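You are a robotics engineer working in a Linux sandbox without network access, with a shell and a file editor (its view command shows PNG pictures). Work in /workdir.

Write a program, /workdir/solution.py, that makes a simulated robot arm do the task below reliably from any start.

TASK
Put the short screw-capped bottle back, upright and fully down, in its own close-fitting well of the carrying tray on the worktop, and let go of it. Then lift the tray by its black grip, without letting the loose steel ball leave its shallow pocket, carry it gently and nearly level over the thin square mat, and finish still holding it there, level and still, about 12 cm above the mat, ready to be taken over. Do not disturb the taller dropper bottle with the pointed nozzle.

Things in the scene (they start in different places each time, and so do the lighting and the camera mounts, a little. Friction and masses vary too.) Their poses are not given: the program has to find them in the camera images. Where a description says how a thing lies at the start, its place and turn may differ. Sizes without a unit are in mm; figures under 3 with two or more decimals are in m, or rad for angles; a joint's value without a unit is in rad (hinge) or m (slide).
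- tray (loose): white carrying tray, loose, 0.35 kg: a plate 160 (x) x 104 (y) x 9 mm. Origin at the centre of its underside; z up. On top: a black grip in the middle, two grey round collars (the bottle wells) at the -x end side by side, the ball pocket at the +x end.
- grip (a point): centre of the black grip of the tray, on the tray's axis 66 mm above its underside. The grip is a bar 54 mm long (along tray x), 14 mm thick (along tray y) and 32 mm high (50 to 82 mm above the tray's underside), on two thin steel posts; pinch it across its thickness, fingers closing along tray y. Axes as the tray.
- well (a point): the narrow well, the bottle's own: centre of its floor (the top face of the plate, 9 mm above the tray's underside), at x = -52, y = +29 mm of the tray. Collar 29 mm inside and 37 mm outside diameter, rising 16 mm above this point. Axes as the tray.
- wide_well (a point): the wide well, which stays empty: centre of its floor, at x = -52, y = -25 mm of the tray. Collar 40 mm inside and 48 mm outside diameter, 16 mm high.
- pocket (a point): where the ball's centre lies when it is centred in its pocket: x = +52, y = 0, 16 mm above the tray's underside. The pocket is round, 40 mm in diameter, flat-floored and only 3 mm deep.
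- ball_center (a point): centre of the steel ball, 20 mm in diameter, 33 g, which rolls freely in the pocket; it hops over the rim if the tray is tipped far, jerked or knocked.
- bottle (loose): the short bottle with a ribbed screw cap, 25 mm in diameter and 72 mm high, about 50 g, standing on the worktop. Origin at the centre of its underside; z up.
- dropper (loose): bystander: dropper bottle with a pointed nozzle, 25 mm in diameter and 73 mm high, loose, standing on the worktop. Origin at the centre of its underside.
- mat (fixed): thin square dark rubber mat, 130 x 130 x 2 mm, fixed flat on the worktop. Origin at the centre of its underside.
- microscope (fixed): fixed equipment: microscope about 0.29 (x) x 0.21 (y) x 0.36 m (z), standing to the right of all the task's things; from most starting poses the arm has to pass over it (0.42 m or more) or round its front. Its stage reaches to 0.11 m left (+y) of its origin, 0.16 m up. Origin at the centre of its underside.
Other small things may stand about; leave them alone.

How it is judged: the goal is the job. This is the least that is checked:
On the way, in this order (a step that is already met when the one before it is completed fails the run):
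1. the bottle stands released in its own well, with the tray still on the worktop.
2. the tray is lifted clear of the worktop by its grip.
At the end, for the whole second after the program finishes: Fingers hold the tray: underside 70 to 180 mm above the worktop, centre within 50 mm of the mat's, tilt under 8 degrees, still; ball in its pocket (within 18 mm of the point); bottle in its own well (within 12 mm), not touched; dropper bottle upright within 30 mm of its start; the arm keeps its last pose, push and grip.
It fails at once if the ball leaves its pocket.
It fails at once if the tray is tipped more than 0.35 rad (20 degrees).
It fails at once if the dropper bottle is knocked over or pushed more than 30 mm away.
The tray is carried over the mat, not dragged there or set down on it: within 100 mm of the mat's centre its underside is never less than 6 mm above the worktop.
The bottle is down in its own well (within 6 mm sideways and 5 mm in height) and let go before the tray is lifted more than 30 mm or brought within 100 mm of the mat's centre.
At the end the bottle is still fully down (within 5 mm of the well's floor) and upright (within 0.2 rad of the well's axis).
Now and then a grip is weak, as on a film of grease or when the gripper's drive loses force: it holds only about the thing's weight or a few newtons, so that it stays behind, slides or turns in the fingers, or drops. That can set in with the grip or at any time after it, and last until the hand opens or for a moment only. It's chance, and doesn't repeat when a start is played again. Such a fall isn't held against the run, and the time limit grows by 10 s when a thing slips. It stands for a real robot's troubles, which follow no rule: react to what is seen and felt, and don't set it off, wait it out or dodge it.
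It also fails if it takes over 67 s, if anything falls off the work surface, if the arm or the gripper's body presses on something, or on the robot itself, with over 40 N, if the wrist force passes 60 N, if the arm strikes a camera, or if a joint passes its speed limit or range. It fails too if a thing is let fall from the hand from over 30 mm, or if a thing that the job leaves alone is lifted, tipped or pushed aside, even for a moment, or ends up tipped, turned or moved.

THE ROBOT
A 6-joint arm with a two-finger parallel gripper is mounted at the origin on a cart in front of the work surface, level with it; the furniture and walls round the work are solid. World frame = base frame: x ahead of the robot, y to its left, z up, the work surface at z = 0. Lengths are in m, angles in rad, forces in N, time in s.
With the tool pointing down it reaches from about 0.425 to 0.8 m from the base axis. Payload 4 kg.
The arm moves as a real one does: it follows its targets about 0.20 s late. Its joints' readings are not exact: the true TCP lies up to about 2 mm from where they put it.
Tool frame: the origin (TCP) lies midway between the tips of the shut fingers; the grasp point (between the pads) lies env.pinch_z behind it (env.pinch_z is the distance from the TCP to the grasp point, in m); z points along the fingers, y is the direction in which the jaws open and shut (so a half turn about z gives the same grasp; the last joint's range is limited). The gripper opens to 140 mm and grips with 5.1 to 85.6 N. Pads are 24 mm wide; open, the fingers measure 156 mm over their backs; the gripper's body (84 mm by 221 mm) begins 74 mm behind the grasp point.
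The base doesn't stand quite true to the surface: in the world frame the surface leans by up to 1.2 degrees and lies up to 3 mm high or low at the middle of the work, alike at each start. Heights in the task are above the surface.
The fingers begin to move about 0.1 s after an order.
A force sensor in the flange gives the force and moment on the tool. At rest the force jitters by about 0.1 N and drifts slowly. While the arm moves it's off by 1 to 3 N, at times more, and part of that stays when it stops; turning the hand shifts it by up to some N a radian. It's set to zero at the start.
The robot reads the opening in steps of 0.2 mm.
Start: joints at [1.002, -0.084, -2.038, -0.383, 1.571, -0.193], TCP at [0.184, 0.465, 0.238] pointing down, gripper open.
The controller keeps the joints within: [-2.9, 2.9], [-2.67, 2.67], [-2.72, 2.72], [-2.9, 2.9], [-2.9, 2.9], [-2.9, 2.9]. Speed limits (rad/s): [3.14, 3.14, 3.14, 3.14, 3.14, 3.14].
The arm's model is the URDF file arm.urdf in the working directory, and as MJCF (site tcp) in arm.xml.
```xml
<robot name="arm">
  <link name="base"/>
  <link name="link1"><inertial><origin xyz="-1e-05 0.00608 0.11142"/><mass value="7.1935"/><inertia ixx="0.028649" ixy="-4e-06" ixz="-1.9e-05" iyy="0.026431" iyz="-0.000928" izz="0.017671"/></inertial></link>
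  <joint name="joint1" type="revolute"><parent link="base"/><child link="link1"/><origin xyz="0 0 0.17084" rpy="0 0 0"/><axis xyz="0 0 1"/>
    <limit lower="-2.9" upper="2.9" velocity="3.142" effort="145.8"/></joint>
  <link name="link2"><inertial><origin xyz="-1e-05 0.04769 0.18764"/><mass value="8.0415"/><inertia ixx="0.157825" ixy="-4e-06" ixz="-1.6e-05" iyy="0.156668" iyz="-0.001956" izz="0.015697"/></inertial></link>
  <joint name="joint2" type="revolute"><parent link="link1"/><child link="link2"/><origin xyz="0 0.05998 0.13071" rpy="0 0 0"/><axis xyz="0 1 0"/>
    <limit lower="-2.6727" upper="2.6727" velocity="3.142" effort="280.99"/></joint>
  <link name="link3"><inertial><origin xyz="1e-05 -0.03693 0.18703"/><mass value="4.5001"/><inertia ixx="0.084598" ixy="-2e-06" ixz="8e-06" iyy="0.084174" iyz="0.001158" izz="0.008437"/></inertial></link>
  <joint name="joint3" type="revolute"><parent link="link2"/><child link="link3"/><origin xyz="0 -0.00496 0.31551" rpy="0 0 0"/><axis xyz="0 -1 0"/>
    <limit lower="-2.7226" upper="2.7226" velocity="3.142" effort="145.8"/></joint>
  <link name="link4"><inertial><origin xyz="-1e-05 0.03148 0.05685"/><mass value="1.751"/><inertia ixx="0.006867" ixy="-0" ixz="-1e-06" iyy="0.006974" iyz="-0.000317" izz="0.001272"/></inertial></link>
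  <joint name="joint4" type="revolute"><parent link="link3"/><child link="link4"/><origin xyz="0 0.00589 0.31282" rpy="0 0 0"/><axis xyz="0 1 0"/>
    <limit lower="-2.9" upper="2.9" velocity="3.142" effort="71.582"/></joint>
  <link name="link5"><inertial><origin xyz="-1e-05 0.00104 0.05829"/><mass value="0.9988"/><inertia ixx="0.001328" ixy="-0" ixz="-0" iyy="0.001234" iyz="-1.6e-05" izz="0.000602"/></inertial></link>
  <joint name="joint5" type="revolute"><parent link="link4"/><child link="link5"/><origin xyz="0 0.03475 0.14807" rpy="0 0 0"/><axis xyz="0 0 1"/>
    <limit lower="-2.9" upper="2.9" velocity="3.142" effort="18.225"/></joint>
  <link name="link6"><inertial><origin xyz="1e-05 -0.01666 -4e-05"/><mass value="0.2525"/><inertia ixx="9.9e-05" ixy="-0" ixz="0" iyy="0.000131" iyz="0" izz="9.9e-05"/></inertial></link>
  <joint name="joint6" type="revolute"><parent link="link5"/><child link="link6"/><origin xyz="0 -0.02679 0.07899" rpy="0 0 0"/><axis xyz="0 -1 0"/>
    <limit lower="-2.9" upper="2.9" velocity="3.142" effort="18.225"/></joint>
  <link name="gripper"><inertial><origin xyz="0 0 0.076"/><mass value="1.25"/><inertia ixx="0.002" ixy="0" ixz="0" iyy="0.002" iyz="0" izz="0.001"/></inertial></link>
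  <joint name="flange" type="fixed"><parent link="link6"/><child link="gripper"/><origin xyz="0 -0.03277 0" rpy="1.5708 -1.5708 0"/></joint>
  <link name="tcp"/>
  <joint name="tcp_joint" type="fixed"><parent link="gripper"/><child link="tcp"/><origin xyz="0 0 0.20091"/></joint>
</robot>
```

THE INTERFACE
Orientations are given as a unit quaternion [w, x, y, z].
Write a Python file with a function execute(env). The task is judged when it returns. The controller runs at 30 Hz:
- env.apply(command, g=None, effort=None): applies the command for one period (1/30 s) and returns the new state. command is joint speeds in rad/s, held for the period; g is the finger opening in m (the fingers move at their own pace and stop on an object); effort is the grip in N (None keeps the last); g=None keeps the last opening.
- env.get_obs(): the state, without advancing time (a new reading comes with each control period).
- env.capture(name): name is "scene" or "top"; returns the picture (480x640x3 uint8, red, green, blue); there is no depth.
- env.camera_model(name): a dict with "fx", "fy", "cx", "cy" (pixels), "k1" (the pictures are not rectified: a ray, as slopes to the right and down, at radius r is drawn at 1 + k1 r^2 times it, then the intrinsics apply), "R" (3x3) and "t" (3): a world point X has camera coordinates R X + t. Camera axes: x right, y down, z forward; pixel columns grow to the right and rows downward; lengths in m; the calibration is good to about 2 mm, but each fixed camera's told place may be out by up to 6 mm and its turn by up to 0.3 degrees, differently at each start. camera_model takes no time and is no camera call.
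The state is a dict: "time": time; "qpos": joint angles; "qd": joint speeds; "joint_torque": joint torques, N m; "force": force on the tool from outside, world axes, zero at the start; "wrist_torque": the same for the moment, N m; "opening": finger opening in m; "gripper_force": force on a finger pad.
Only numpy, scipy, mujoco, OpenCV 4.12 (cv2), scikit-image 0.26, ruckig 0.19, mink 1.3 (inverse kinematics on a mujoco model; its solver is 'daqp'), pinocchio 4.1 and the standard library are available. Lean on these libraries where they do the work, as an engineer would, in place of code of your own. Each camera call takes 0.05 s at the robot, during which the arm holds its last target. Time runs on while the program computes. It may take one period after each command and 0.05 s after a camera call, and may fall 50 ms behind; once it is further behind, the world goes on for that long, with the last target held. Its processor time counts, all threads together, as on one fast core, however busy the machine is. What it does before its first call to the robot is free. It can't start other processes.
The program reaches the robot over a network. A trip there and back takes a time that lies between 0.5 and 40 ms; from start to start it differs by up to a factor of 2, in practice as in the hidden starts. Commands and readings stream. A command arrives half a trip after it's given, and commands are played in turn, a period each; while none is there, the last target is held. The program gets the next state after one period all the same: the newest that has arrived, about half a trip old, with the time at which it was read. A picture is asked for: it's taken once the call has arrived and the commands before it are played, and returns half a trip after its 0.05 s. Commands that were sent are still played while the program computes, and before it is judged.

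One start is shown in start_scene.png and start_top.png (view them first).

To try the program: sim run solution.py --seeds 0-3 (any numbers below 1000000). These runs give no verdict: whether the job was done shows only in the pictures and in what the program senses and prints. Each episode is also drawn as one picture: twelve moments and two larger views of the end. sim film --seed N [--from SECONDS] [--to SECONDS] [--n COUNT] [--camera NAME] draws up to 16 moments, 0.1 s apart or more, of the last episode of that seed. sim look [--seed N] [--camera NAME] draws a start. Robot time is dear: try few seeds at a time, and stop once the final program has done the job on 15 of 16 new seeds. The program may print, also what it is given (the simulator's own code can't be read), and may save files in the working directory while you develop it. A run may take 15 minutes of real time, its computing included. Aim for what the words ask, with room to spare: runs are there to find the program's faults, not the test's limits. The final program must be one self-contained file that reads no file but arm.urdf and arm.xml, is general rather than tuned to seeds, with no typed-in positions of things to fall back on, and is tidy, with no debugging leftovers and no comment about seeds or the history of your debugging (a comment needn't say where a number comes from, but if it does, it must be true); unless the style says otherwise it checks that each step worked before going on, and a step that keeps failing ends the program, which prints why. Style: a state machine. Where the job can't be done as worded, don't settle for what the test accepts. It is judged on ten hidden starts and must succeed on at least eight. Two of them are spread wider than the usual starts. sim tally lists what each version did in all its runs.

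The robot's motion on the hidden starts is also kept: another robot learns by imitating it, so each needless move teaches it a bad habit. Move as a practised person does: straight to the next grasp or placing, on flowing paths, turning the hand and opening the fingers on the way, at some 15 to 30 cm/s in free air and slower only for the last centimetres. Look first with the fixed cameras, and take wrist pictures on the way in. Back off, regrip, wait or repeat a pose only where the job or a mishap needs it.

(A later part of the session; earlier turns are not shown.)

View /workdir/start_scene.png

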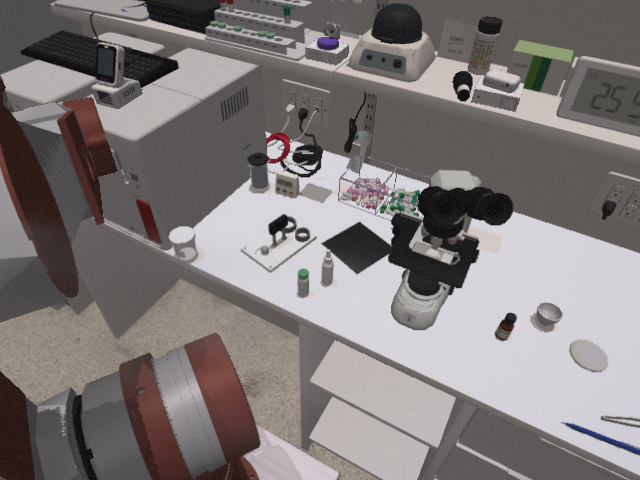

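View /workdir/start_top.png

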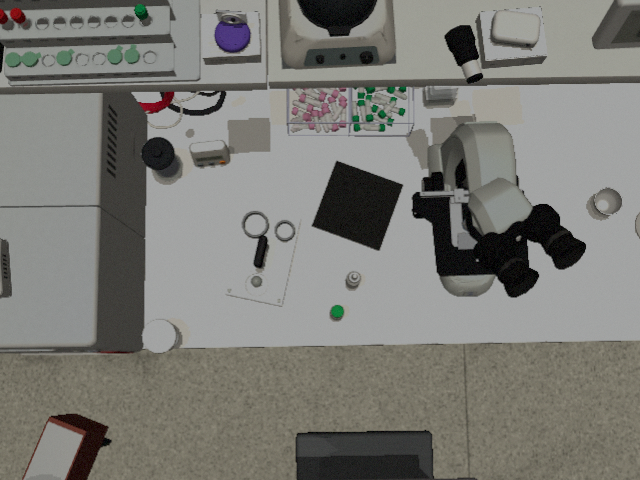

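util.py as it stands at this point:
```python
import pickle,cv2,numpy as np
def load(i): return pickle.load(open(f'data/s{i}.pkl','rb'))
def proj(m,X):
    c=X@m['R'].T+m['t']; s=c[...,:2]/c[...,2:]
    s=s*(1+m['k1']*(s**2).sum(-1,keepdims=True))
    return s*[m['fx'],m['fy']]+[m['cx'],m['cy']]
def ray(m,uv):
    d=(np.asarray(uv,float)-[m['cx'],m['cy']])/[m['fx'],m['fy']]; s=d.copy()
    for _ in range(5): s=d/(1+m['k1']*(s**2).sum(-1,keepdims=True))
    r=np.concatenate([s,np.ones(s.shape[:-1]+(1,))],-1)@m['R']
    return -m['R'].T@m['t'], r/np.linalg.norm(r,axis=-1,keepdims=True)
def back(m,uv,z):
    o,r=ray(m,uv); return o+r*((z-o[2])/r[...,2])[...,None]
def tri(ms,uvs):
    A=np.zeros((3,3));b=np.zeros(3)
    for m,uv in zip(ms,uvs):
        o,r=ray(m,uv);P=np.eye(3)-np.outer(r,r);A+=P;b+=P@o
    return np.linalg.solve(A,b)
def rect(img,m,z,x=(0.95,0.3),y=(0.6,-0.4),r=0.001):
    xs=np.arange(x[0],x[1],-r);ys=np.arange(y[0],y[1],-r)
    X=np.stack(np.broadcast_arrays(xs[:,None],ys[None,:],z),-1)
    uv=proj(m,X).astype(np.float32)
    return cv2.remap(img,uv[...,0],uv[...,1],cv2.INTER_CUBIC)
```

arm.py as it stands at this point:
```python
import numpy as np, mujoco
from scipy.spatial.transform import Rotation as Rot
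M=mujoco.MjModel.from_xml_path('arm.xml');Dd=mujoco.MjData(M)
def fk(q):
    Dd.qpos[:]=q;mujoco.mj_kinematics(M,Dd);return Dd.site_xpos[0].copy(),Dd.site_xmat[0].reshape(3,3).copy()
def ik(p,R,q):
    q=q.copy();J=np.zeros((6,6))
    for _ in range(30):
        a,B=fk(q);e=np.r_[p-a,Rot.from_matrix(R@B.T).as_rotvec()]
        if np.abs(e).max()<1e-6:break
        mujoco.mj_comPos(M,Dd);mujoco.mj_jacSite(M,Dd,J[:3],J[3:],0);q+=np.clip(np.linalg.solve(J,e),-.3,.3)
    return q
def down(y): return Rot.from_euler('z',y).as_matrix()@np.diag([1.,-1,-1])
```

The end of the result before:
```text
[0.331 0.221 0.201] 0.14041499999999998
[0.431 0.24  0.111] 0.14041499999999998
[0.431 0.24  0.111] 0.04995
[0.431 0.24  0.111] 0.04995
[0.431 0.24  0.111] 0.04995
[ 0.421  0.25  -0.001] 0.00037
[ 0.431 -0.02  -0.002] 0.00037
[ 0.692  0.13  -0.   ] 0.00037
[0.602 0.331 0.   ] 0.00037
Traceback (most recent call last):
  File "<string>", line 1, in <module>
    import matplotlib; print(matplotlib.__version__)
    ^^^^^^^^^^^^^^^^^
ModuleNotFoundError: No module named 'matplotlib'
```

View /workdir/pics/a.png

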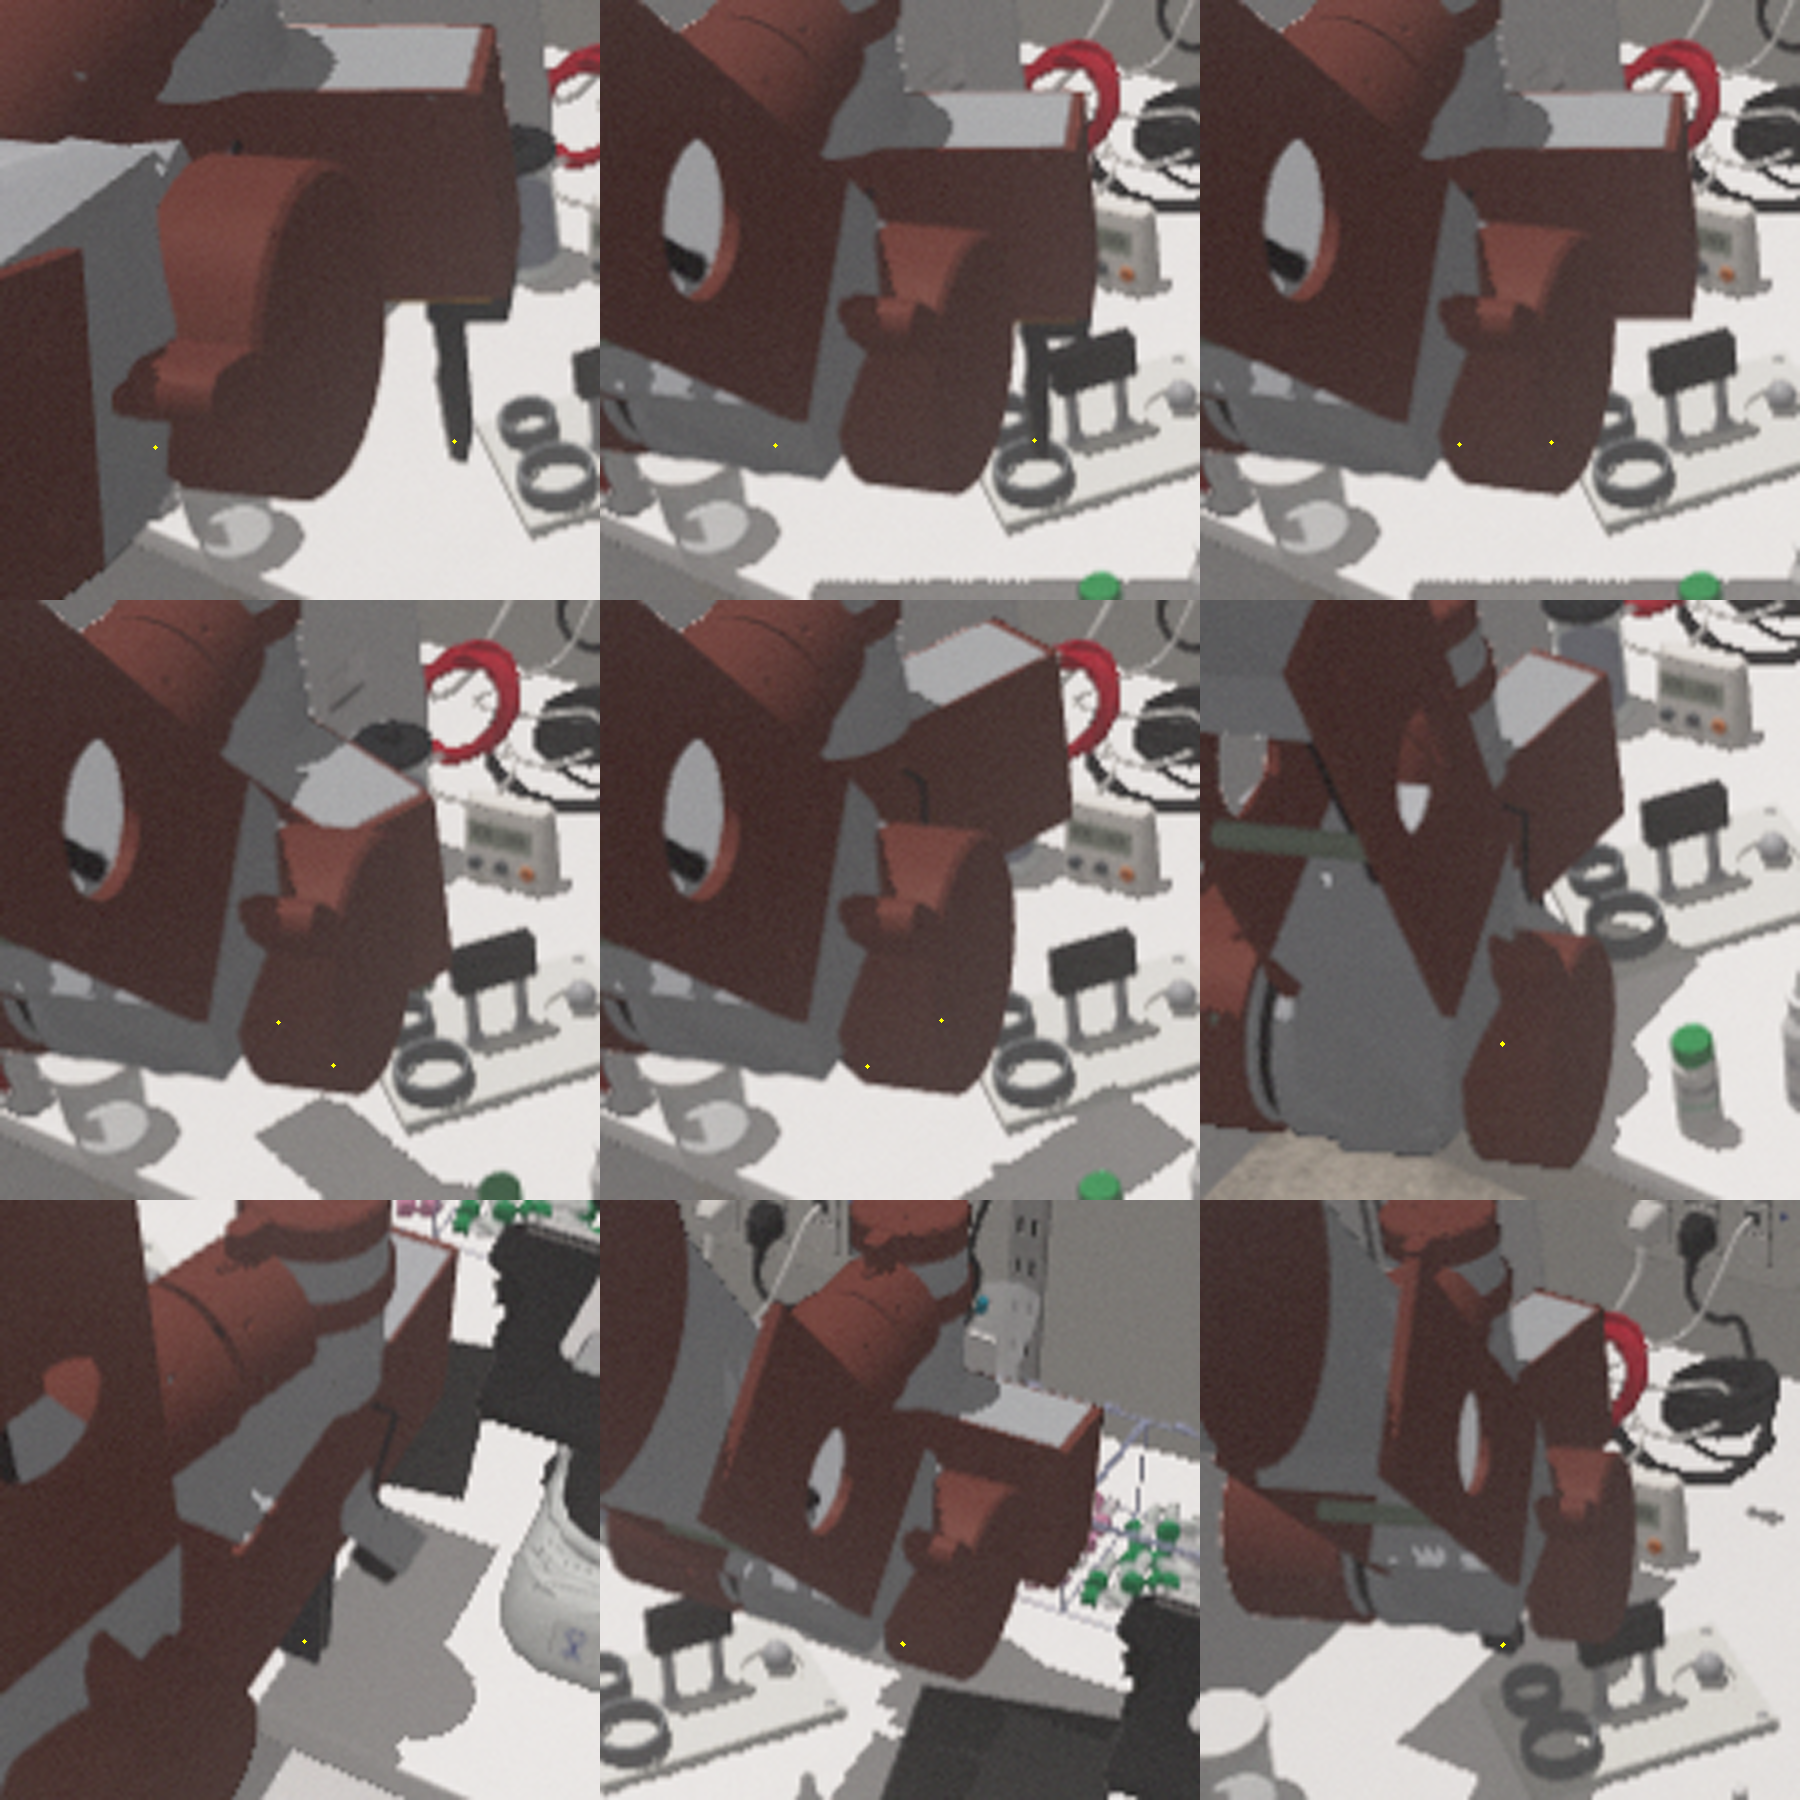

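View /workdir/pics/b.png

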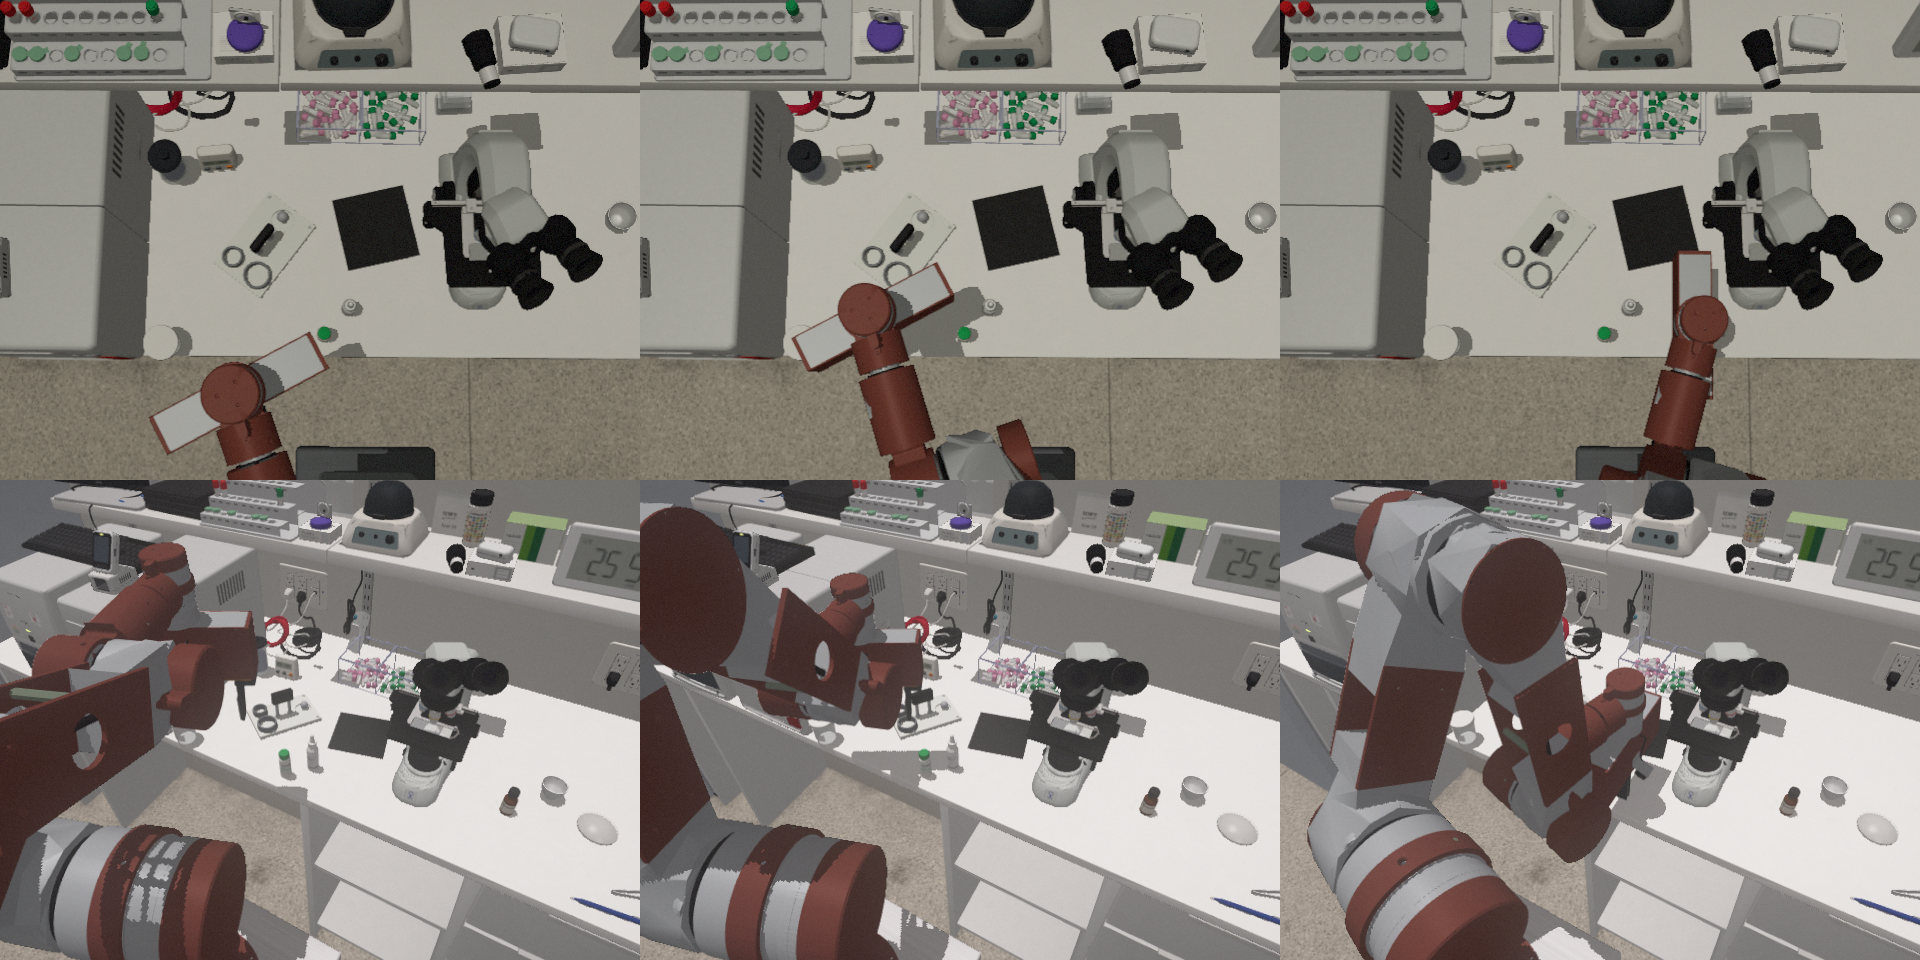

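```bash
cd /workdir; cat > t5.py <<'E'
from util import *
from arm import *
log,pics=pickle.load(open('data/p1.pkl','rb'))
ims=[]
for p in pics:
    t,R=fk(p['obs']['qpos'])
    xs=np.arange(-.05,.05,.0003);ys=np.arange(-.13,.13,.0003)
    X=np.stack(np.broadcast_arrays(xs[:,None],ys[None,:],-.16),-1)@R.T+t
    uv=proj(p['top_m'],X).astype(np.float32)
    ims.append(cv2.remap(p['top'],uv[...,0],uv[...,1],cv2.INTER_CUBIC)[...,::-1])
cv2.imwrite('pics/a.png',np.vstack([np.hstack(ims[i:i+2]) for i in range(0,10,2)]))
np.set_printoptions(precision=2,suppress=True,linewidth=200)
for k,(q,o) in enumerate(log[:420]):
    if k%4==0 and k<110 or k>355:
        print(k,round(o['time'],3),fk(q)[0]*1e3,fk(o['qpos'])[0]*1e3,(q-o['qpos'])*1e3,o['force'],o['wrist_torque'],round(o['opening'],4))
print([round(o['opening'],4) for q,o in log[103:135]])
for p in pics: print(p['obs']['time'])
E
python t5.py
```

View /workdir/pics/a.png

```text
0 0.133 [183.34 463.83 237.38] [183.31 463.88 237.41] [-0.09 -2.72 -6.27 -8.29  0.01 -0.04] [-0.07 -0.22  0.14] [-0.   -0.01  0.01] 0.1404
4 0.267 [185.01 461.05 236.95] [183.68 464.4  238.24] [ -6.02  -7.32 -11.41  -4.54   0.02   1.94] [-0.01 -0.19 -0.06] [0.01 0.   0.  ] 0.1404
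8 0.4 [191.82 449.74 235.22] [185.01 462.38 238.05] [-26.09 -25.46 -30.26  -2.12  -0.17   7.85] [-0.7   0.61  0.5 ] [0.04 0.03 0.  ] 0.1404
12 0.533 [205.13 427.6  231.83] [190.5  453.61 236.72] [-56.98 -52.32 -58.46  -2.34  -0.24  14.53] [-0.55  1.78 -1.05] [ 0.07  0.03 -0.01] 0.1404
16 0.667 [224.36 395.63 226.92] [201.9  435.4  234.17] [-92.76 -76.66 -82.64  -1.52  -0.28  17.76] [-0.24  1.42  0.46] [ 0.06  0.04 -0.  ] 0.1404
20 0.8 [247.52 357.13 221.02] [219.17 407.74 230.35] [-126.56  -88.97  -93.37    0.68   -0.21   14.9 ] [ 0.12  0.86 -0.6 ] [ 0.04 -0.01 -0.  ] 0.1404
24 0.933 [271.81 316.74 214.83] [240.9  372.69 225.36] [-149.32  -83.4   -87.54    1.65   -0.09    7.48] [ 1.44 -0.56 -1.53] [-0.   -0.05 -0.  ] 0.1404
28 1.067 [294.23 279.47 209.12] [264.57 334.11 219.67] [-152.98  -62.    -69.63   -1.12    0.05    0.04] [2.61 0.6  0.05] [-0.06 -0.09 -0.02] 0.1404
32 1.2 [312.12 249.72 204.56] [287.2  296.55 213.92] [-134.57  -34.65  -47.22   -5.57    0.2    -4.29] [ 5.02 -0.76 -0.65] [-0.12 -0.15 -0.02] 0.1404
36 1.333 [323.8  230.31 201.58] [306.14 264.38 208.91] [-98.65 -12.82 -27.18  -7.24   0.27  -4.91] [ 3.38 -2.34 -0.51] [-0.16 -0.18 -0.03] 0.1404
40 1.467 [329.1  221.49 200.23] [319.61 240.91 205.21] [-55.92  -1.48 -12.75  -4.36   0.33  -3.45] [ 5.16 -3.12 -0.34] [-0.18 -0.2  -0.03] 0.1404
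44 1.6 [330. 220. 200.] [327.18 227.49 203.05] [-20.92   2.05  -4.23   0.4    0.28  -1.77] [ 5.37 -2.36 -0.31] [-0.15 -0.21 -0.05] 0.1404
48 1.733 [330. 220. 200.] [330.07 222.55 202.19] [-6.22  2.12 -1.25  3.21  0.09 -0.75] [ 5.26 -2.63 -0.43] [-0.13 -0.17 -0.05] 0.1404
52 1.867 [330. 220. 200.] [330.87 221.3  201.98] [-2.43  1.96 -0.51  4.22  0.02 -0.36] [ 5.26 -2.64 -0.06] [-0.11 -0.16 -0.05] 0.1404
56 2.0 [330. 220. 200.] [330.96 220.91 201.51] [-1.37  1.02 -0.19  4.49  0.   -0.16] [ 5.23 -2.64 -0.15] [-0.11 -0.17 -0.05] 0.1404
60 2.233 [330.04 220.01 199.97] [331.08 220.61 201.2 ] [-0.54  0.42 -0.1   4.47  0.   -0.13] [ 4.9  -2.18 -0.58] [-0.1  -0.16 -0.05] 0.1404
64 2.367 [333.55 220.71 196.81] [331.36 220.6  201.1 ] [ -1.64  20.51   0.62 -14.65   0.01  -1.35] [ 4.39 -2.46 -0.67] [-0.12 -0.15 -0.05] 0.1404
68 2.5 [346.31 223.26 185.32] [334.38 221.3  198.77] [ -5.42  81.21   5.77 -69.02  -0.02  -4.86] [ 4.12 -3.12  0.39] [-0.13 -0.12 -0.04] 0.1404
72 2.633 [367.65 227.53 166.12] [344.16 223.32 190.01] [  -9.16  152.63   20.47 -126.     -0.02   -8.52] [ 4.22 -3.17  0.7 ] [-0.14 -0.11 -0.04] 0.1404
76 2.767 [392.35 232.47 143.88] [362.01 226.91 174.48] [ -10.5   193.83   41.37 -147.02   -0.03  -10.03] [ 5.32 -1.47 -0.56] [-0.11 -0.12 -0.04] 0.1404
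80 2.9 [413.69 236.74 124.68] [384.15 231.15 154.04] [  -8.95  181.78   54.39 -124.49   -0.01   -9.01] [ 5.57 -3.56  0.42] [-0.12 -0.18 -0.04] 0.1404
84 3.033 [426.45 239.29 113.19] [405.1  235.04 133.69] [ -5.6  125.09  46.57 -78.42   0.02  -6.17] [ 6.11 -3.34  0.72] [-0.1  -0.23 -0.05] 0.1404
88 3.167 [429.96 239.99 110.03] [419.92 237.74 118.64] [ -2.03  54.73  23.52 -32.86   0.03  -2.9 ] [ 5.29 -2.68 -1.34] [-0.1  -0.25 -0.04] 0.1404
92 3.3 [430. 240. 110.] [427.09 239.14 111.58] [-0.19 13.09  7.17 -7.34  0.03 -0.97] [ 5.2  -2.96 -1.04] [-0.11 -0.2  -0.04] 0.1404
96 3.433 [430. 240. 110.] [430.03 240.1  111.16] [-0.18  3.39  1.88  1.41  0.   -0.31] [ 4.66 -2.87 -0.01] [-0.11 -0.17 -0.04] 0.1404
100 3.567 [430. 240. 110.] [430.94 240.42 111.43] [-0.21  1.63  0.52  3.82 -0.01 -0.11] [ 4.46 -2.78  0.08] [-0.11 -0.15 -0.04] 0.1404
104 3.7 [430. 240. 110.] [431.12 240.47 111.37] [-0.22  0.93  0.21  4.44  0.01 -0.02] [ 4.45 -2.67 -0.21] [-0.12 -0.15 -0.04] 0.1404
108 3.933 [430. 240. 110.] [431.15 240.47 111.2 ] [-0.21  0.3   0.03  4.67  0.02 -0.03] [ 4.38 -2.79 -0.59] [-0.11 -0.15 -0.04] 0.1378
356 12.508 [420.  250.    3.2] [421.15 250.44   5.78] [-0.04  6.18  0.73 -0.72 -0.04  0.06] [-3.1   0.68  0.03] [0.   0.11 0.01] 0.0004
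357 12.542 [420.   250.     2.93] [421.18 250.44   5.53] [-0.03  6.19  0.69 -0.72 -0.03  0.05] [-3.18  0.33  0.16] [-0.01  0.13  0.01] 0.0004
358 12.575 [420.   250.     2.67] [421.17 250.43   5.24] [-0.03  6.16  0.7  -0.73 -0.01  0.04] [-3.14  0.5   0.37] [0.01 0.13 0.  ] 0.0004
359 12.608 [420.  250.    2.4] [421.19 250.45   5.  ] [-0.03  6.2   0.7  -0.7  -0.04  0.03] [-3.19  0.44  0.23] [0.01 0.12 0.01] 0.0004
360 12.642 [420.   250.     2.13] [421.18 250.45   4.73] [-0.07  6.2   0.7  -0.72 -0.01  0.06] [-3.34  0.38  0.36] [0.01 0.13 0.  ] 0.0004
361 12.675 [420.   250.     1.87] [421.19 250.45   4.47] [-0.04  6.18  0.69 -0.69 -0.03  0.07] [-3.34  0.18 -0.01] [0.   0.13 0.01] 0.0004
362 12.708 [420.  250.    1.6] [421.21 250.45   4.21] [-0.03  6.21  0.69 -0.69 -0.02  0.01] [-3.17  0.19  0.25] [0.   0.12 0.01] 0.0004
363 12.742 [420.   250.     1.33] [421.21 250.44   3.94] [-0.03  6.21  0.69 -0.68  0.    0.03] [-3.2   0.22  0.37] [0.   0.13 0.  ] 0.0004
364 12.775 [420.   250.     1.07] [421.17 250.45   3.65] [-0.06  6.18  0.71 -0.71 -0.    0.04] [-3.25  0.56 -0.03] [0.01 0.12 0.01] 0.0004
365 12.808 [420.  250.    0.8] [421.18 250.46   3.4 ] [-0.06  6.2   0.72 -0.67 -0.04  0.02] [-2.86  0.93  0.13] [0.01 0.11 0.01] 0.0004
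366 12.842 [420.   250.     0.53] [421.2  250.46   3.14] [-0.05  6.2   0.71 -0.66 -0.03  0.02] [-3.18  0.27  0.35] [0.   0.12 0.  ] 0.0004
367 12.875 [420.   250.     0.27] [421.19 250.45   2.86] [-0.05  6.18  0.71 -0.67 -0.02  0.03] [-3.32  0.33  0.28] [-0.    0.12  0.01] 0.0004
368 12.908 [420. 250.  -0.] [421.19 250.45   2.59] [-0.03  6.18  0.73 -0.69 -0.04  0.04] [-3.25 -0.06  0.12] [-0.01  0.13  0.01] 0.0004
369 12.942 [420.   250.    -0.27] [421.19 250.45   2.33] [-0.06  6.18  0.74 -0.65 -0.01  0.03] [-3.2  -0.09  0.2 ] [-0.01  0.12  0.  ] 0.0004
370 12.975 [420.   250.    -0.53] [421.2  250.45   2.08] [-0.04  6.21  0.75 -0.62 -0.02  0.05] [-2.98 -0.13  0.29] [-0.01  0.12  0.  ] 0.0004
371 13.008 [420.  250.   -0.8] [421.18 250.44   1.78] [-0.03  6.16  0.74 -0.66 -0.02  0.04] [-2.84 -0.29  0.38] [-0.01  0.12  0.01] 0.0004
372 13.042 [420.   250.    -1.07] [421.2  250.45   1.53] [-0.03  6.19  0.74 -0.64 -0.03  0.05] [-3.03 -0.05  0.49] [-0.02  0.12  0.01] 0.0004
373 13.075 [420.   250.    -1.33] [421.2  250.45   1.26] [-0.04  6.18  0.73 -0.65 -0.03  0.06] [-2.79  0.15  0.12] [-0.01  0.13  0.01] 0.0004
374 13.108 [420.  250.   -1.6] [421.21 250.44   1.01] [-0.02  6.21  0.75 -0.63 -0.02  0.04] [-3.06  0.36  0.16] [-0.    0.12  0.01] 0.0004
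375 13.142 [420.   250.    -1.87] [421.2  250.47   0.74] [-0.06  6.2   0.74 -0.64 -0.05  0.06] [-3.03 -0.13  0.36] [-0.01  0.13 -0.  ] 0.0004
376 13.175 [420.   250.    -2.13] [421.21 250.45   0.48] [-0.03  6.2   0.74 -0.62 -0.01  0.03] [-3.32  0.23  0.29] [-0.01  0.13  0.01] 0.0004
377 13.208 [420.  250.   -2.4] [421.2  250.46   0.2 ] [-0.05  6.19  0.74 -0.64 -0.03  0.05] [-3.16 -0.06  0.29] [-0.01  0.12  0.01] 0.0004
378 13.242 [420.   250.    -2.67] [421.21 250.46  -0.06] [-0.04  6.2   0.74 -0.63 -0.03  0.05] [-3.42 -0.03  0.09] [-0.01  0.13  0.01] 0.0004
379 13.275 [420.   250.    -2.93] [421.22 250.46  -0.32] [-0.05  6.21  0.74 -0.61 -0.03  0.03] [-3.51 -0.15 -0.34] [-0.02  0.13  0.02] 0.0004
380 13.308 [420.  250.   -3.2] [421.21 250.45  -0.59] [-0.04  6.21  0.76 -0.61 -0.01  0.05] [-3.43 -0.22 -0.01] [-0.01  0.14  0.01] 0.0004
381 13.342 [420.   250.    -3.47] [421.22 250.45  -0.86] [-0.01  6.19  0.76 -0.6  -0.04  0.04] [-3.75  0.03  0.26] [-0.02  0.16  0.01] 0.0004
382 13.375 [420.   250.    -3.73] [421.21 250.45  -1.13] [-0.04  6.19  0.78 -0.57 -0.01  0.05] [-3.51  0.16  0.07] [-0.01  0.14  0.01] 0.0004
383 13.408 [420. 250.  -4.] [421.23 250.46  -1.19] [-0.1   6.68  1.18 -0.17  0.09 -0.  ] [-8.01 -1.74  6.37] [-0.37  1.08  0.  ] 0.0004
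384 13.442 [420. 250.  -4.] [421.24 250.46  -1.23] [-0.4   6.09  1.43  1.21  0.66 -0.02] [-13.83  -3.81  15.09] [-1.01  2.34 -0.01] 0.0004
385 13.475 [420. 250.  -4.] [421.25 250.48  -1.25] [-0.59  5.61  1.68  2.44  0.95 -0.06] [-18.38  -6.25  21.2 ] [-1.49  3.44 -0.  ] 0.0004
386 13.508 [420. 250.  -4.] [421.28 250.47  -1.26] [-0.69  5.21  1.93  3.59  1.18 -0.03] [-21.84  -7.65  26.58] [-1.86  4.3  -0.01] 0.0004
387 13.542 [420. 250.  -4.] [421.28 250.47  -1.27] [-0.87  4.92  2.12  4.43  1.54 -0.06] [-24.43  -8.81  29.94] [-2.12  4.86 -0.02] 0.0004
388 13.575 [420. 250.  -4.] [421.27 250.49  -1.29] [-1.04  4.66  2.26  5.06  1.79 -0.06] [-25.95  -9.83  32.18] [-2.31  5.28 -0.02] 0.0004
389 13.608 [420. 250.  -4.] [421.3  250.5   -1.27] [-1.13  4.51  2.32  5.53  1.94 -0.08] [-27.29 -10.19  34.32] [-2.45  5.6  -0.02] 0.0004
390 13.642 [420. 250.  -4.] [421.3  250.49  -1.28] [-1.19  4.37  2.4   5.87  2.09 -0.08] [-28.19 -11.03  35.12] [-2.56  5.81 -0.03] 0.0004
391 13.675 [420. 250.  -4.] [421.28 250.48  -1.3 ] [-1.24  4.26  2.48  6.12  2.2  -0.08] [-28.91 -11.04  36.22] [-2.63  5.96 -0.03] 0.0004
392 13.708 [420. 250.  -4.] [421.28 250.49  -1.3 ] [-1.29  4.22  2.53  6.3   2.26 -0.08] [-29.34 -11.5   36.99] [-2.68  6.08 -0.03] 0.0004
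393 13.742 [420. 250.  -4.] [421.28 250.48  -1.3 ] [-1.32  4.17  2.56  6.42  2.35 -0.08] [-29.51 -11.63  37.3 ] [-2.72  6.14 -0.02] 0.0004
394 13.775 [420. 250.  -4.] [421.28 250.49  -1.3 ] [-1.36  4.13  2.57  6.52  2.36 -0.11] [-29.96 -11.66  37.6 ] [-2.75  6.2  -0.03] 0.0004
395 13.808 [420. 250.  -4.] [421.3  250.48  -1.29] [-1.36  4.11  2.58  6.6   2.42 -0.12] [-30.37 -11.73  37.85] [-2.76  6.25 -0.03] 0.0004
396 13.942 [420.  250.   -3.9] [421.3  250.5   -1.29] [-1.4   3.66  2.52  7.08  2.46 -0.12] [-30.55 -11.88  38.31] [-2.81  6.32 -0.03] 0.0004
397 13.975 [420.   250.    -3.27] [421.28 250.49  -1.3 ] [-1.41  1.02  2.17  9.33  2.46 -0.11] [-30.63 -11.94  38.44] [-2.81  6.33 -0.03] 0.0004
398 14.008 [420.   250.    -1.69] [421.28 250.49  -1.31] [-1.41 -5.53  1.23 14.91  2.47 -0.12] [-30.6  -11.82  38.3 ] [-2.8   6.33 -0.03] 0.0004
399 14.042 [420.   250.     1.11] [421.3  250.49  -1.29] [ -1.39 -17.08  -0.36  24.93   2.47  -0.12] [-30.02 -11.53  37.76] [-2.76  6.21 -0.03] 0.0004
400 14.075 [420.   250.     5.29] [421.27 250.47  -1.28] [ -1.29 -34.01  -2.59  39.3    2.29  -0.07] [-24.01  -9.27  29.8 ] [-2.21  4.82 -0.04] 0.0004
401 14.108 [420.   250.    10.91] [421.23 250.47  -1.21] [ -0.92 -55.82  -5.85  56.5    1.57  -0.07] [-9.86 -3.05  9.14] [-0.79  1.5  -0.02] 0.0004
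402 14.142 [420.   250.    17.92] [421.02 250.49  -0.88] [ -0.32 -81.33  -9.18  76.3    0.13   0.05] [-2.64  1.36 -1.9 ] [0.09 0.07 0.  ] 0.0004
403 14.175 [420.   250.    26.22] [420.46 250.2    0.48] [  -0.24 -107.3   -10.09   99.11    0.31    0.02] [-3.82 -0.34 -1.26] [-0.09  0.15  0.01] 0.0004
404 14.208 [420.   250.    35.63] [420.01 250.42   3.03] [  -0.76 -133.43  -10.08  123.86   -0.1     0.04] [-3.13  0.7  -1.71] [0.04 0.13 0.  ] 0.0004
405 14.242 [420.   250.    45.91] [419.82 250.43   6.85] [  -0.83 -157.72   -8.31  149.07   -0.26    0.05] [-3.83  0.31 -1.98] [0.03 0.17 0.01] 0.0004
406 14.275 [420.  250.   56.8] [419.89 250.15  11.82] [  -0.36 -179.09   -4.94  173.13   -0.05    0.04] [-3.33 -0.82 -2.11] [-0.03  0.12  0.01] 0.0004
407 14.308 [420. 250.  68.] [420.03 250.15  18.02] [  -0.29 -196.21   -0.12  194.8     0.03    0.04] [-3.41  0.41 -1.39] [-0.04  0.11  0.01] 0.0004
408 14.342 [420.  250.   79.2] [420.13 250.43  25.37] [  -0.66 -207.95    6.05  212.76   -0.18    0.02] [-3.53  0.29 -1.35] [-0.    0.13  0.01] 0.0004
409 14.375 [420.   250.    90.09] [420.41 250.63  33.71] [  -0.8  -213.9    12.91  225.92   -0.28    0.04] [-3.43 -0.72 -0.86] [0.02 0.14 0.01] 0.0004
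410 14.408 [420.   250.   100.37] [420.8  250.63  42.84] [  -0.6  -213.84   20.11  233.66   -0.12    0.03] [-2.02 -0.28 -1.  ] [0.   0.08 0.  ] 0.0004
411 14.442 [420.   250.   109.78] [421.03 250.6   52.42] [  -0.47 -208.09   27.01  235.18    0.      0.05] [-3.12  0.31 -2.35] [-0.05  0.1   0.01] 0.0004
412 14.475 [420.   250.   118.08] [421.14 250.9   62.34] [  -0.86 -197.29   32.5   230.37   -0.21    0.06] [-3.44  0.38 -0.47] [0.   0.13 0.01] 0.0004
413 14.508 [420.   250.   125.09] [421.48 251.11  72.55] [  -1.01 -182.01   36.06  219.8    -0.26    0.06] [-3.47  0.44  1.13] [0.01 0.16 0.02] 0.0004
414 14.542 [420.   250.   130.71] [422.01 251.17  82.72] [  -0.84 -163.39   37.35  204.04   -0.11    0.04] [-3.28 -0.19 -0.17] [-0.01  0.13  0.01] 0.0004
415 14.575 [420.   250.   134.89] [422.47 251.29  92.54] [  -0.8  -142.49   36.48  183.95   -0.05    0.05] [-2.93 -0.43  1.03] [-0.02  0.09  0.  ] 0.0004
416 14.608 [420.   250.   137.69] [422.69 251.51 101.66] [  -1.   -120.38   33.81  160.68   -0.16    0.04] [-3.01 -0.3   1.55] [0.   0.11 0.02] 0.0004
417 14.642 [420.   250.   139.27] [422.81 251.63 109.9 ] [ -1.12 -98.19  29.66 135.62  -0.23   0.08] [-3.36 -0.14  0.71] [0.01 0.12 0.01] 0.0004
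418 14.675 [420.  250.  139.9] [422.89 251.55 117.09] [ -0.97 -77.06  24.73 110.59  -0.13   0.04] [-3.25  0.23  0.91] [-0.    0.12  0.  ] 0.0004
419 14.708 [420. 250. 140.] [422.82 251.49 123.1 ] [ -0.9  -58.35  19.76  87.58  -0.1    0.05] [-3.56 -0.1   1.54] [-0.02  0.12  0.02] 0.0004
[0.1404, 0.1404, 0.1404, 0.1404, 0.1404, 0.1378, 0.1328, 0.1267, 0.1199, 0.1127, 0.1055, 0.098, 0.0906, 0.0833, 0.0759, 0.0684, 0.0609, 0.0555, 0.0527, 0.0512, 0.0507, 0.0503, 0.0501, 0.0501, 0.05, 0.05, 0.05, 0.05, 0.05, 0.05, 0.05, 0.05]
0.0
2.1
3.7
5.3
6.9083
8.8083
13.8083
19.7083
25.3417
30.975
```

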